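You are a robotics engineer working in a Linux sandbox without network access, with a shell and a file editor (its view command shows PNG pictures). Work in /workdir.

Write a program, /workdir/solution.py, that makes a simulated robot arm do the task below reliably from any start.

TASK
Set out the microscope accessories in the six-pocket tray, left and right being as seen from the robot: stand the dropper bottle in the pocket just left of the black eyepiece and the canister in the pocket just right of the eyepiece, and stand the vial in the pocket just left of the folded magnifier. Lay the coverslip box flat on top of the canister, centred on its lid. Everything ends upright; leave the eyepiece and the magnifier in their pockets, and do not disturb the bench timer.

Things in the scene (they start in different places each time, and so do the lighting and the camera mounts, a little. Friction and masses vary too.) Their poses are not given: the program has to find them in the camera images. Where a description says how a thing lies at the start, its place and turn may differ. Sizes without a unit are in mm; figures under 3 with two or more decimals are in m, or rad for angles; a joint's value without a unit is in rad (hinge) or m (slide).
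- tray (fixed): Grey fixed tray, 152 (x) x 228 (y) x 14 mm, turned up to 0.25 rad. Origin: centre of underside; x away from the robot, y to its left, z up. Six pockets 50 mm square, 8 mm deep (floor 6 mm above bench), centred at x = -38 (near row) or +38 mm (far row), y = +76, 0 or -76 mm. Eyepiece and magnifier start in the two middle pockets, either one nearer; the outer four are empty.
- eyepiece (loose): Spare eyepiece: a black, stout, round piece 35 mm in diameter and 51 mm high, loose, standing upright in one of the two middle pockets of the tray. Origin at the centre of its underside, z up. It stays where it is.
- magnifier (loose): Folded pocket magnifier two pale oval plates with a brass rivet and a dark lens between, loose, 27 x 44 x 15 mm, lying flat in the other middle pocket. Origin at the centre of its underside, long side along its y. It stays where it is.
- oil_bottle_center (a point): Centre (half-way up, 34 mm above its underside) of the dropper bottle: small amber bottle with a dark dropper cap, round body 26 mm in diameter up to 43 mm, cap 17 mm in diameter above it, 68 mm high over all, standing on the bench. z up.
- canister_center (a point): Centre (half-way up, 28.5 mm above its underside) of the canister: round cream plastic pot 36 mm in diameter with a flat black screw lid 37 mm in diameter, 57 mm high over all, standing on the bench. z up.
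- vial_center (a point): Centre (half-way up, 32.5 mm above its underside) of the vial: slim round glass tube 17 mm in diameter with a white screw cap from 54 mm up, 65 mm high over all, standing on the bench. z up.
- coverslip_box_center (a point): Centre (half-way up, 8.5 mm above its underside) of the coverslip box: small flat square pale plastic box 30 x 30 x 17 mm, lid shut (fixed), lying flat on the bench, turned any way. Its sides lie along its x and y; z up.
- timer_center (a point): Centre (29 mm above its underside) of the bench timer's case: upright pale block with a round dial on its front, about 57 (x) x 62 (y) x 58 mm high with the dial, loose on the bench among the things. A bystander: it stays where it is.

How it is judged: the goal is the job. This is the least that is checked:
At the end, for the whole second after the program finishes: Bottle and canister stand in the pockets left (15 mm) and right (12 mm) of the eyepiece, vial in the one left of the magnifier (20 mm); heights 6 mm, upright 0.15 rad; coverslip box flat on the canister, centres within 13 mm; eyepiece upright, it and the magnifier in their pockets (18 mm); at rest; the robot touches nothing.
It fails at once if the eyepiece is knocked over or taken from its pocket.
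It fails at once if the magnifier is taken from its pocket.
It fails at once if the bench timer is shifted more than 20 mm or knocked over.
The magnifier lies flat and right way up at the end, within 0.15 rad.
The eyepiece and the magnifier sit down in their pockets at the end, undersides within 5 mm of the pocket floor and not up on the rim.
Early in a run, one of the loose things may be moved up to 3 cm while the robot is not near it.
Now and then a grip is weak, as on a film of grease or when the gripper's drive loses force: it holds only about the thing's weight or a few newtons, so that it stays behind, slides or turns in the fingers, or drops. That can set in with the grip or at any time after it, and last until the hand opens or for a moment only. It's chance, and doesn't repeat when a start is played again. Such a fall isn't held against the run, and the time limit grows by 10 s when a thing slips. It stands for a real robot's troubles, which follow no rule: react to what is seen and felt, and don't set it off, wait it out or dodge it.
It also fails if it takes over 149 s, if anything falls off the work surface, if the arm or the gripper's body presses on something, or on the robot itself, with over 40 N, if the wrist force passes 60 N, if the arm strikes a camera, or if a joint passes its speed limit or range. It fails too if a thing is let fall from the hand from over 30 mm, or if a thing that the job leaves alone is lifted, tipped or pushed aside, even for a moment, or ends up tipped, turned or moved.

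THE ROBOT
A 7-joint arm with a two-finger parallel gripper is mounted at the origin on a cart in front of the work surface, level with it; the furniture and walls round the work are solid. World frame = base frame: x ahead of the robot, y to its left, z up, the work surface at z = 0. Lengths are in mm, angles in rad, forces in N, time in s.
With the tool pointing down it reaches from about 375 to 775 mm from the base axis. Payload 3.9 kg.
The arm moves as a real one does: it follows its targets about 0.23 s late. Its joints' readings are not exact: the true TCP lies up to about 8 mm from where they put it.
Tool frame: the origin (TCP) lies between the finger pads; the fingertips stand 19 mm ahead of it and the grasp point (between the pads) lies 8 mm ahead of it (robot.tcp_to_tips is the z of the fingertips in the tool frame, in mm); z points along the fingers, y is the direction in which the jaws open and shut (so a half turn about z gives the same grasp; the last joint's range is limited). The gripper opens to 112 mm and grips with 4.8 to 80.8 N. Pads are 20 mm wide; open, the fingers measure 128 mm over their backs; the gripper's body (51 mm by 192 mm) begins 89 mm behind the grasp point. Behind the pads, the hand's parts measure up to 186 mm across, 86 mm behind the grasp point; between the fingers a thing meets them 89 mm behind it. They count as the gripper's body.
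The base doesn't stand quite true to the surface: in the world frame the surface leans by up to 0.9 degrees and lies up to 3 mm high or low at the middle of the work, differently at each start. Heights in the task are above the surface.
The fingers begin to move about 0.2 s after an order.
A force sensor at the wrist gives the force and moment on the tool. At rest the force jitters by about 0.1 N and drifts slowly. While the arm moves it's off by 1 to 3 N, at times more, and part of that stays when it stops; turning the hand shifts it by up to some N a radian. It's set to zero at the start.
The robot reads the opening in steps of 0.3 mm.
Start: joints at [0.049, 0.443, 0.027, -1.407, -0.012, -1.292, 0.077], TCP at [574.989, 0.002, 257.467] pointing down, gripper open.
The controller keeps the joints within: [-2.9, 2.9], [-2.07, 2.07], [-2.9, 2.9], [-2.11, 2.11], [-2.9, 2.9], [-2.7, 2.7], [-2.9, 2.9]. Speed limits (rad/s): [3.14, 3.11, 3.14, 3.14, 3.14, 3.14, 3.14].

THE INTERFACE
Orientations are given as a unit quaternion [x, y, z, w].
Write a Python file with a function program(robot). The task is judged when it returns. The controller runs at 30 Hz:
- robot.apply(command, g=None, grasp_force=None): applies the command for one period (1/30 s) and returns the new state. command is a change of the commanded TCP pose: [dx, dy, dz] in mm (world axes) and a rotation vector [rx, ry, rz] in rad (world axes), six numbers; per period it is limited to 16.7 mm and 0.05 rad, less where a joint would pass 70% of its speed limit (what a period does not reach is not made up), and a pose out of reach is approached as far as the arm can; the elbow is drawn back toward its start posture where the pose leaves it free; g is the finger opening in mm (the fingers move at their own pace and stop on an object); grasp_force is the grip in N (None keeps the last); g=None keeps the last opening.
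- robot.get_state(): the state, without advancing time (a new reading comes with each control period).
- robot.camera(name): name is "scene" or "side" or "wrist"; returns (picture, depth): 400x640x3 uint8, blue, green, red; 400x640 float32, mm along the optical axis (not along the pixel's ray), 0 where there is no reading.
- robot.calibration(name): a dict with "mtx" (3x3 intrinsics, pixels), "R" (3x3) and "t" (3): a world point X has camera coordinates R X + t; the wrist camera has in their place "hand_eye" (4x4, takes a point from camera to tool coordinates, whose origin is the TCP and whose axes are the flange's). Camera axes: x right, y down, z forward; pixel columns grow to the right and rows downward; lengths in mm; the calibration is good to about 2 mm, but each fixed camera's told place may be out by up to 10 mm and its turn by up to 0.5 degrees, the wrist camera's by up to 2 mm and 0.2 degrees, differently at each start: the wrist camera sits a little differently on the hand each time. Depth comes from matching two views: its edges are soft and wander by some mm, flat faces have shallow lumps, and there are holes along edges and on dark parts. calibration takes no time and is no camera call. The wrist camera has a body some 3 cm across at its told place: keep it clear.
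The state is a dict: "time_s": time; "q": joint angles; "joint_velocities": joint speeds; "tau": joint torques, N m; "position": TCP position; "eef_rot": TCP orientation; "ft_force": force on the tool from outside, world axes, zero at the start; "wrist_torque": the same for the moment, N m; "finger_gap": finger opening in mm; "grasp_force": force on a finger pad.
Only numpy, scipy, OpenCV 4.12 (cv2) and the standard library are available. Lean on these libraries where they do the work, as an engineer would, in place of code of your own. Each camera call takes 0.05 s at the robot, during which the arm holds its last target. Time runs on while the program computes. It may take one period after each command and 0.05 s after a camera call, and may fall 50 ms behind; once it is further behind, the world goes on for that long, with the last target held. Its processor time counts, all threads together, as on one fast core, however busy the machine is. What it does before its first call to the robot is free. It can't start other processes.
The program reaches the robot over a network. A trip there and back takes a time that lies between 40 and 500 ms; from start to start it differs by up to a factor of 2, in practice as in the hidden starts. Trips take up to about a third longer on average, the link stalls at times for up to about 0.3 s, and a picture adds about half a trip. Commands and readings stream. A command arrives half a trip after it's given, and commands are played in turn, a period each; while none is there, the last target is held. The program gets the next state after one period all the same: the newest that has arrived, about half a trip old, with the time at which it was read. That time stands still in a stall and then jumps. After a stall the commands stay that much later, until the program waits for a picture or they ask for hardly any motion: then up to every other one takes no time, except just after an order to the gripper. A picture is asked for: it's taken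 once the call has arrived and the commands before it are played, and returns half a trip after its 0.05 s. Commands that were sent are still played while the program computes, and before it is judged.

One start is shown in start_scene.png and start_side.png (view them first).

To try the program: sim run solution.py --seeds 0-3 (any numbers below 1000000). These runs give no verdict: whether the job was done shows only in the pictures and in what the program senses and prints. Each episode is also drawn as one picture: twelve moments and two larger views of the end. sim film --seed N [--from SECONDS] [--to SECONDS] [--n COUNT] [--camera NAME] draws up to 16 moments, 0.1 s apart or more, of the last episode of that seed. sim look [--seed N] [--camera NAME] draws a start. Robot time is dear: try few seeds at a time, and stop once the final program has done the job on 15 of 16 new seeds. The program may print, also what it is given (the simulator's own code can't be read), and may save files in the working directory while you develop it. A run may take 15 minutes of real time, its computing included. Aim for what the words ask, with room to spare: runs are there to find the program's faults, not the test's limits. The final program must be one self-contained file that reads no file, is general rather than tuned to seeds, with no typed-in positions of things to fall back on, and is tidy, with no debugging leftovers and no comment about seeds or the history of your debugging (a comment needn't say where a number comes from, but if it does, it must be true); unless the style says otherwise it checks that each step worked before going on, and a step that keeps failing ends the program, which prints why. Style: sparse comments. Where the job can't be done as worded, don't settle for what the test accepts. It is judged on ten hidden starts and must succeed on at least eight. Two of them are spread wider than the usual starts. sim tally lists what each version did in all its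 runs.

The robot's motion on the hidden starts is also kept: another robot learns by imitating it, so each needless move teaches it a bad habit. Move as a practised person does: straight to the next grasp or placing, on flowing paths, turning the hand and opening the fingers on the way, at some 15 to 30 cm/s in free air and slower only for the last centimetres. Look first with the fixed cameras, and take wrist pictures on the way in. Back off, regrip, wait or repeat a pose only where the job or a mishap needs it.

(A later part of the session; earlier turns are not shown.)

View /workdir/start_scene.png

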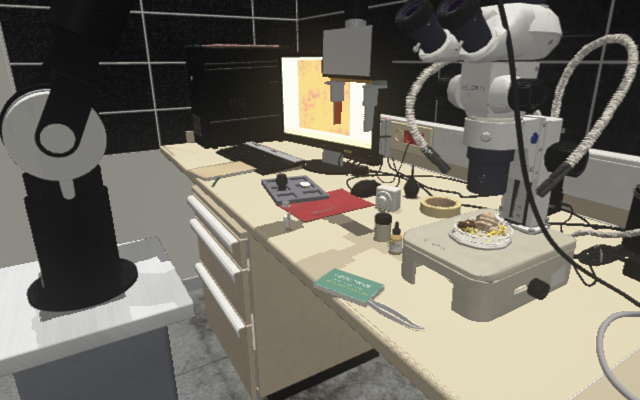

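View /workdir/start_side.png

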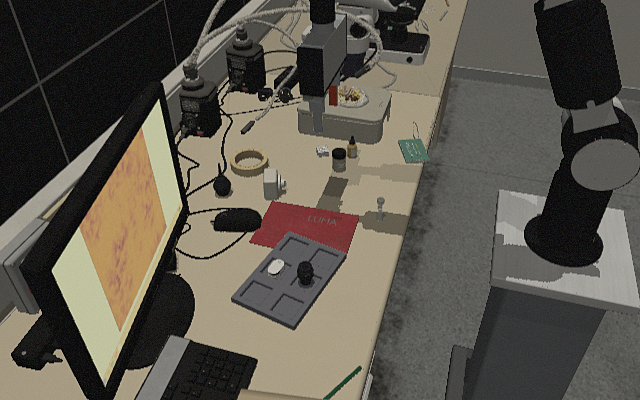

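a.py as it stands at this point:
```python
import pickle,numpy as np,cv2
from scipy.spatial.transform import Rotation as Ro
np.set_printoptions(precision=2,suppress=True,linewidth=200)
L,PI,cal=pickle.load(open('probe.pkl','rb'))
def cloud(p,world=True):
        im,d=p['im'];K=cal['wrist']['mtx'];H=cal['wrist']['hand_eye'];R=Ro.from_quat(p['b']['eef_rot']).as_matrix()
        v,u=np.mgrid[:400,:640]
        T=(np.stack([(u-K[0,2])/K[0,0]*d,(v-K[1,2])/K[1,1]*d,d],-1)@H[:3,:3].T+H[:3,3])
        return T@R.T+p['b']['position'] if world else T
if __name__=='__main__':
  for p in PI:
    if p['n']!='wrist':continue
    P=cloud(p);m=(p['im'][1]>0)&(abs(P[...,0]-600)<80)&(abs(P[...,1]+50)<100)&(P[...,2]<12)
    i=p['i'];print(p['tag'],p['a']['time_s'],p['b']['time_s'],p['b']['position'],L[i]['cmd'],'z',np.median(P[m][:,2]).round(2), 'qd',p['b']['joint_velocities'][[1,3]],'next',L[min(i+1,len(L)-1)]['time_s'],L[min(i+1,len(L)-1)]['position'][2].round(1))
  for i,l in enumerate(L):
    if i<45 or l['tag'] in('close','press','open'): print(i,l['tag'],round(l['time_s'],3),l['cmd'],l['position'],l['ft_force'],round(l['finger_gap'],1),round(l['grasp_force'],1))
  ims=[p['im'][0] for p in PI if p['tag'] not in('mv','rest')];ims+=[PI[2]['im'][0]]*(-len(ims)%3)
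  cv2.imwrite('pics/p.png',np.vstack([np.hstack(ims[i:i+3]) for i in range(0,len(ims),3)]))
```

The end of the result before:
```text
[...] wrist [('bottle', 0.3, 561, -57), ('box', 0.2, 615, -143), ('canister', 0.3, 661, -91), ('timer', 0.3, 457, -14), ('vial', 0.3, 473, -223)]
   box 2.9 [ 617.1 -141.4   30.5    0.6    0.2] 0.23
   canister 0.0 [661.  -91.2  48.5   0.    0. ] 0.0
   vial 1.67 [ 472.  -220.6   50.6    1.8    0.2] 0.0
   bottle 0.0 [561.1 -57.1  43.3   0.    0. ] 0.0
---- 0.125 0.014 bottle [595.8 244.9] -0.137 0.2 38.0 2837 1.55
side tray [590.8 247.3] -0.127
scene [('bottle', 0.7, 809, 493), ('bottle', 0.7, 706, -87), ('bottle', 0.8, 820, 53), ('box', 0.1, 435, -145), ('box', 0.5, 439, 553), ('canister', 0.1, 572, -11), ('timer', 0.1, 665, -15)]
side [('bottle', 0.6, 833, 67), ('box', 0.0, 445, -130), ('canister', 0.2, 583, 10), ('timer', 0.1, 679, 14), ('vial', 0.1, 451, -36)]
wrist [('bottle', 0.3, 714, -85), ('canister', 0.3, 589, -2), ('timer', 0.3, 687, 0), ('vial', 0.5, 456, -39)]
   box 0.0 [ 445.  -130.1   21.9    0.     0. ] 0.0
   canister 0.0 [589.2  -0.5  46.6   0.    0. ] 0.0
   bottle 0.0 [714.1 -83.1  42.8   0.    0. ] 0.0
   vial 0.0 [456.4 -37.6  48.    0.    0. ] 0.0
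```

```bash
cd /workdir; cat > t2.py <<'E'
import numpy as np,v,cv2,solution as S
from a import *
class Fake:
    def __init__(s,D):s.D=D
    def get_state(s):return s.D['s']
    def calibration(s,n):return s.D[n+'_c']
    def camera(s,n):return s.D[n]
def view(P,a,b,ra,rb,c,rc,k=3):
    im=np.zeros((rb[1]-rb[0],ra[1]-ra[0],3),np.uint8)
    P=P[(P[:,a]>ra[0])&(P[:,a]<ra[1]-1)&(P[:,b]>rb[0]+1)&(P[:,b]<rb[1])&(P[:,c]>rc[0])&(P[:,c]<rc[1])];P=P[np.argsort(P[:,c])]
    col=cv2.applyColorMap(((P[:,c]-rc[0])/(rc[1]-rc[0])*255).astype(np.uint8)[:,None],cv2.COLORMAP_TURBO)[:,0]
    im[(rb[1]-P[:,b]).astype(int),(P[:,a]-ra[0]).astype(int)]=col
    im=cv2.dilate(im,np.ones((k,k)))
    for x in range(ra[0],ra[1],50):cv2.putText(im,'|%d'%x,(x-ra[0],12),0,.35,(255,255,255))
    for x in range(rb[0],rb[1],100):cv2.putText(im,'_%d'%x,(0,rb[1]-x),0,.4,(255,255,255))
    return im
A=[];B=[]
for D in v.Ds:
    j=S.Job(Fake(D));j.survey();A.append(view(j.fixtures,1,2,(-350,-110),(0,500),0,(350,850)));B.append(view(j.fixtures,1,0,(-350,-110),(350,850),2,(50,500)))
C=[]
for p in PI:
    if p['n']!='wrist' and p['tag'] in('hover','tilt'):
        D={p['n']:p['im'],p['n']+'_c':cal[p['n']]};P,m=v.cloud(D,p['n']);d=p['im'][1]
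        g=cv2.morphologyEx(d,cv2.MORPH_GRADIENT,np.ones((3,3)));T=(P[m&(g<40)]-p['b']['position'])@Ro.from_quat(p['b']['eef_rot']).as_matrix();T[:,2]*=-1
        C+=[view(T,0,2,(-120,120),(-50,500),1,(-100,100),2),view(T,1,2,(-120,120),(-50,500),0,(-80,80),2)]
cv2.imwrite('pics/f.png',np.vstack([np.hstack(A),np.hstack(B),np.hstack(C)]))
E
python3 t2.py
```

View /workdir/pics/f.png

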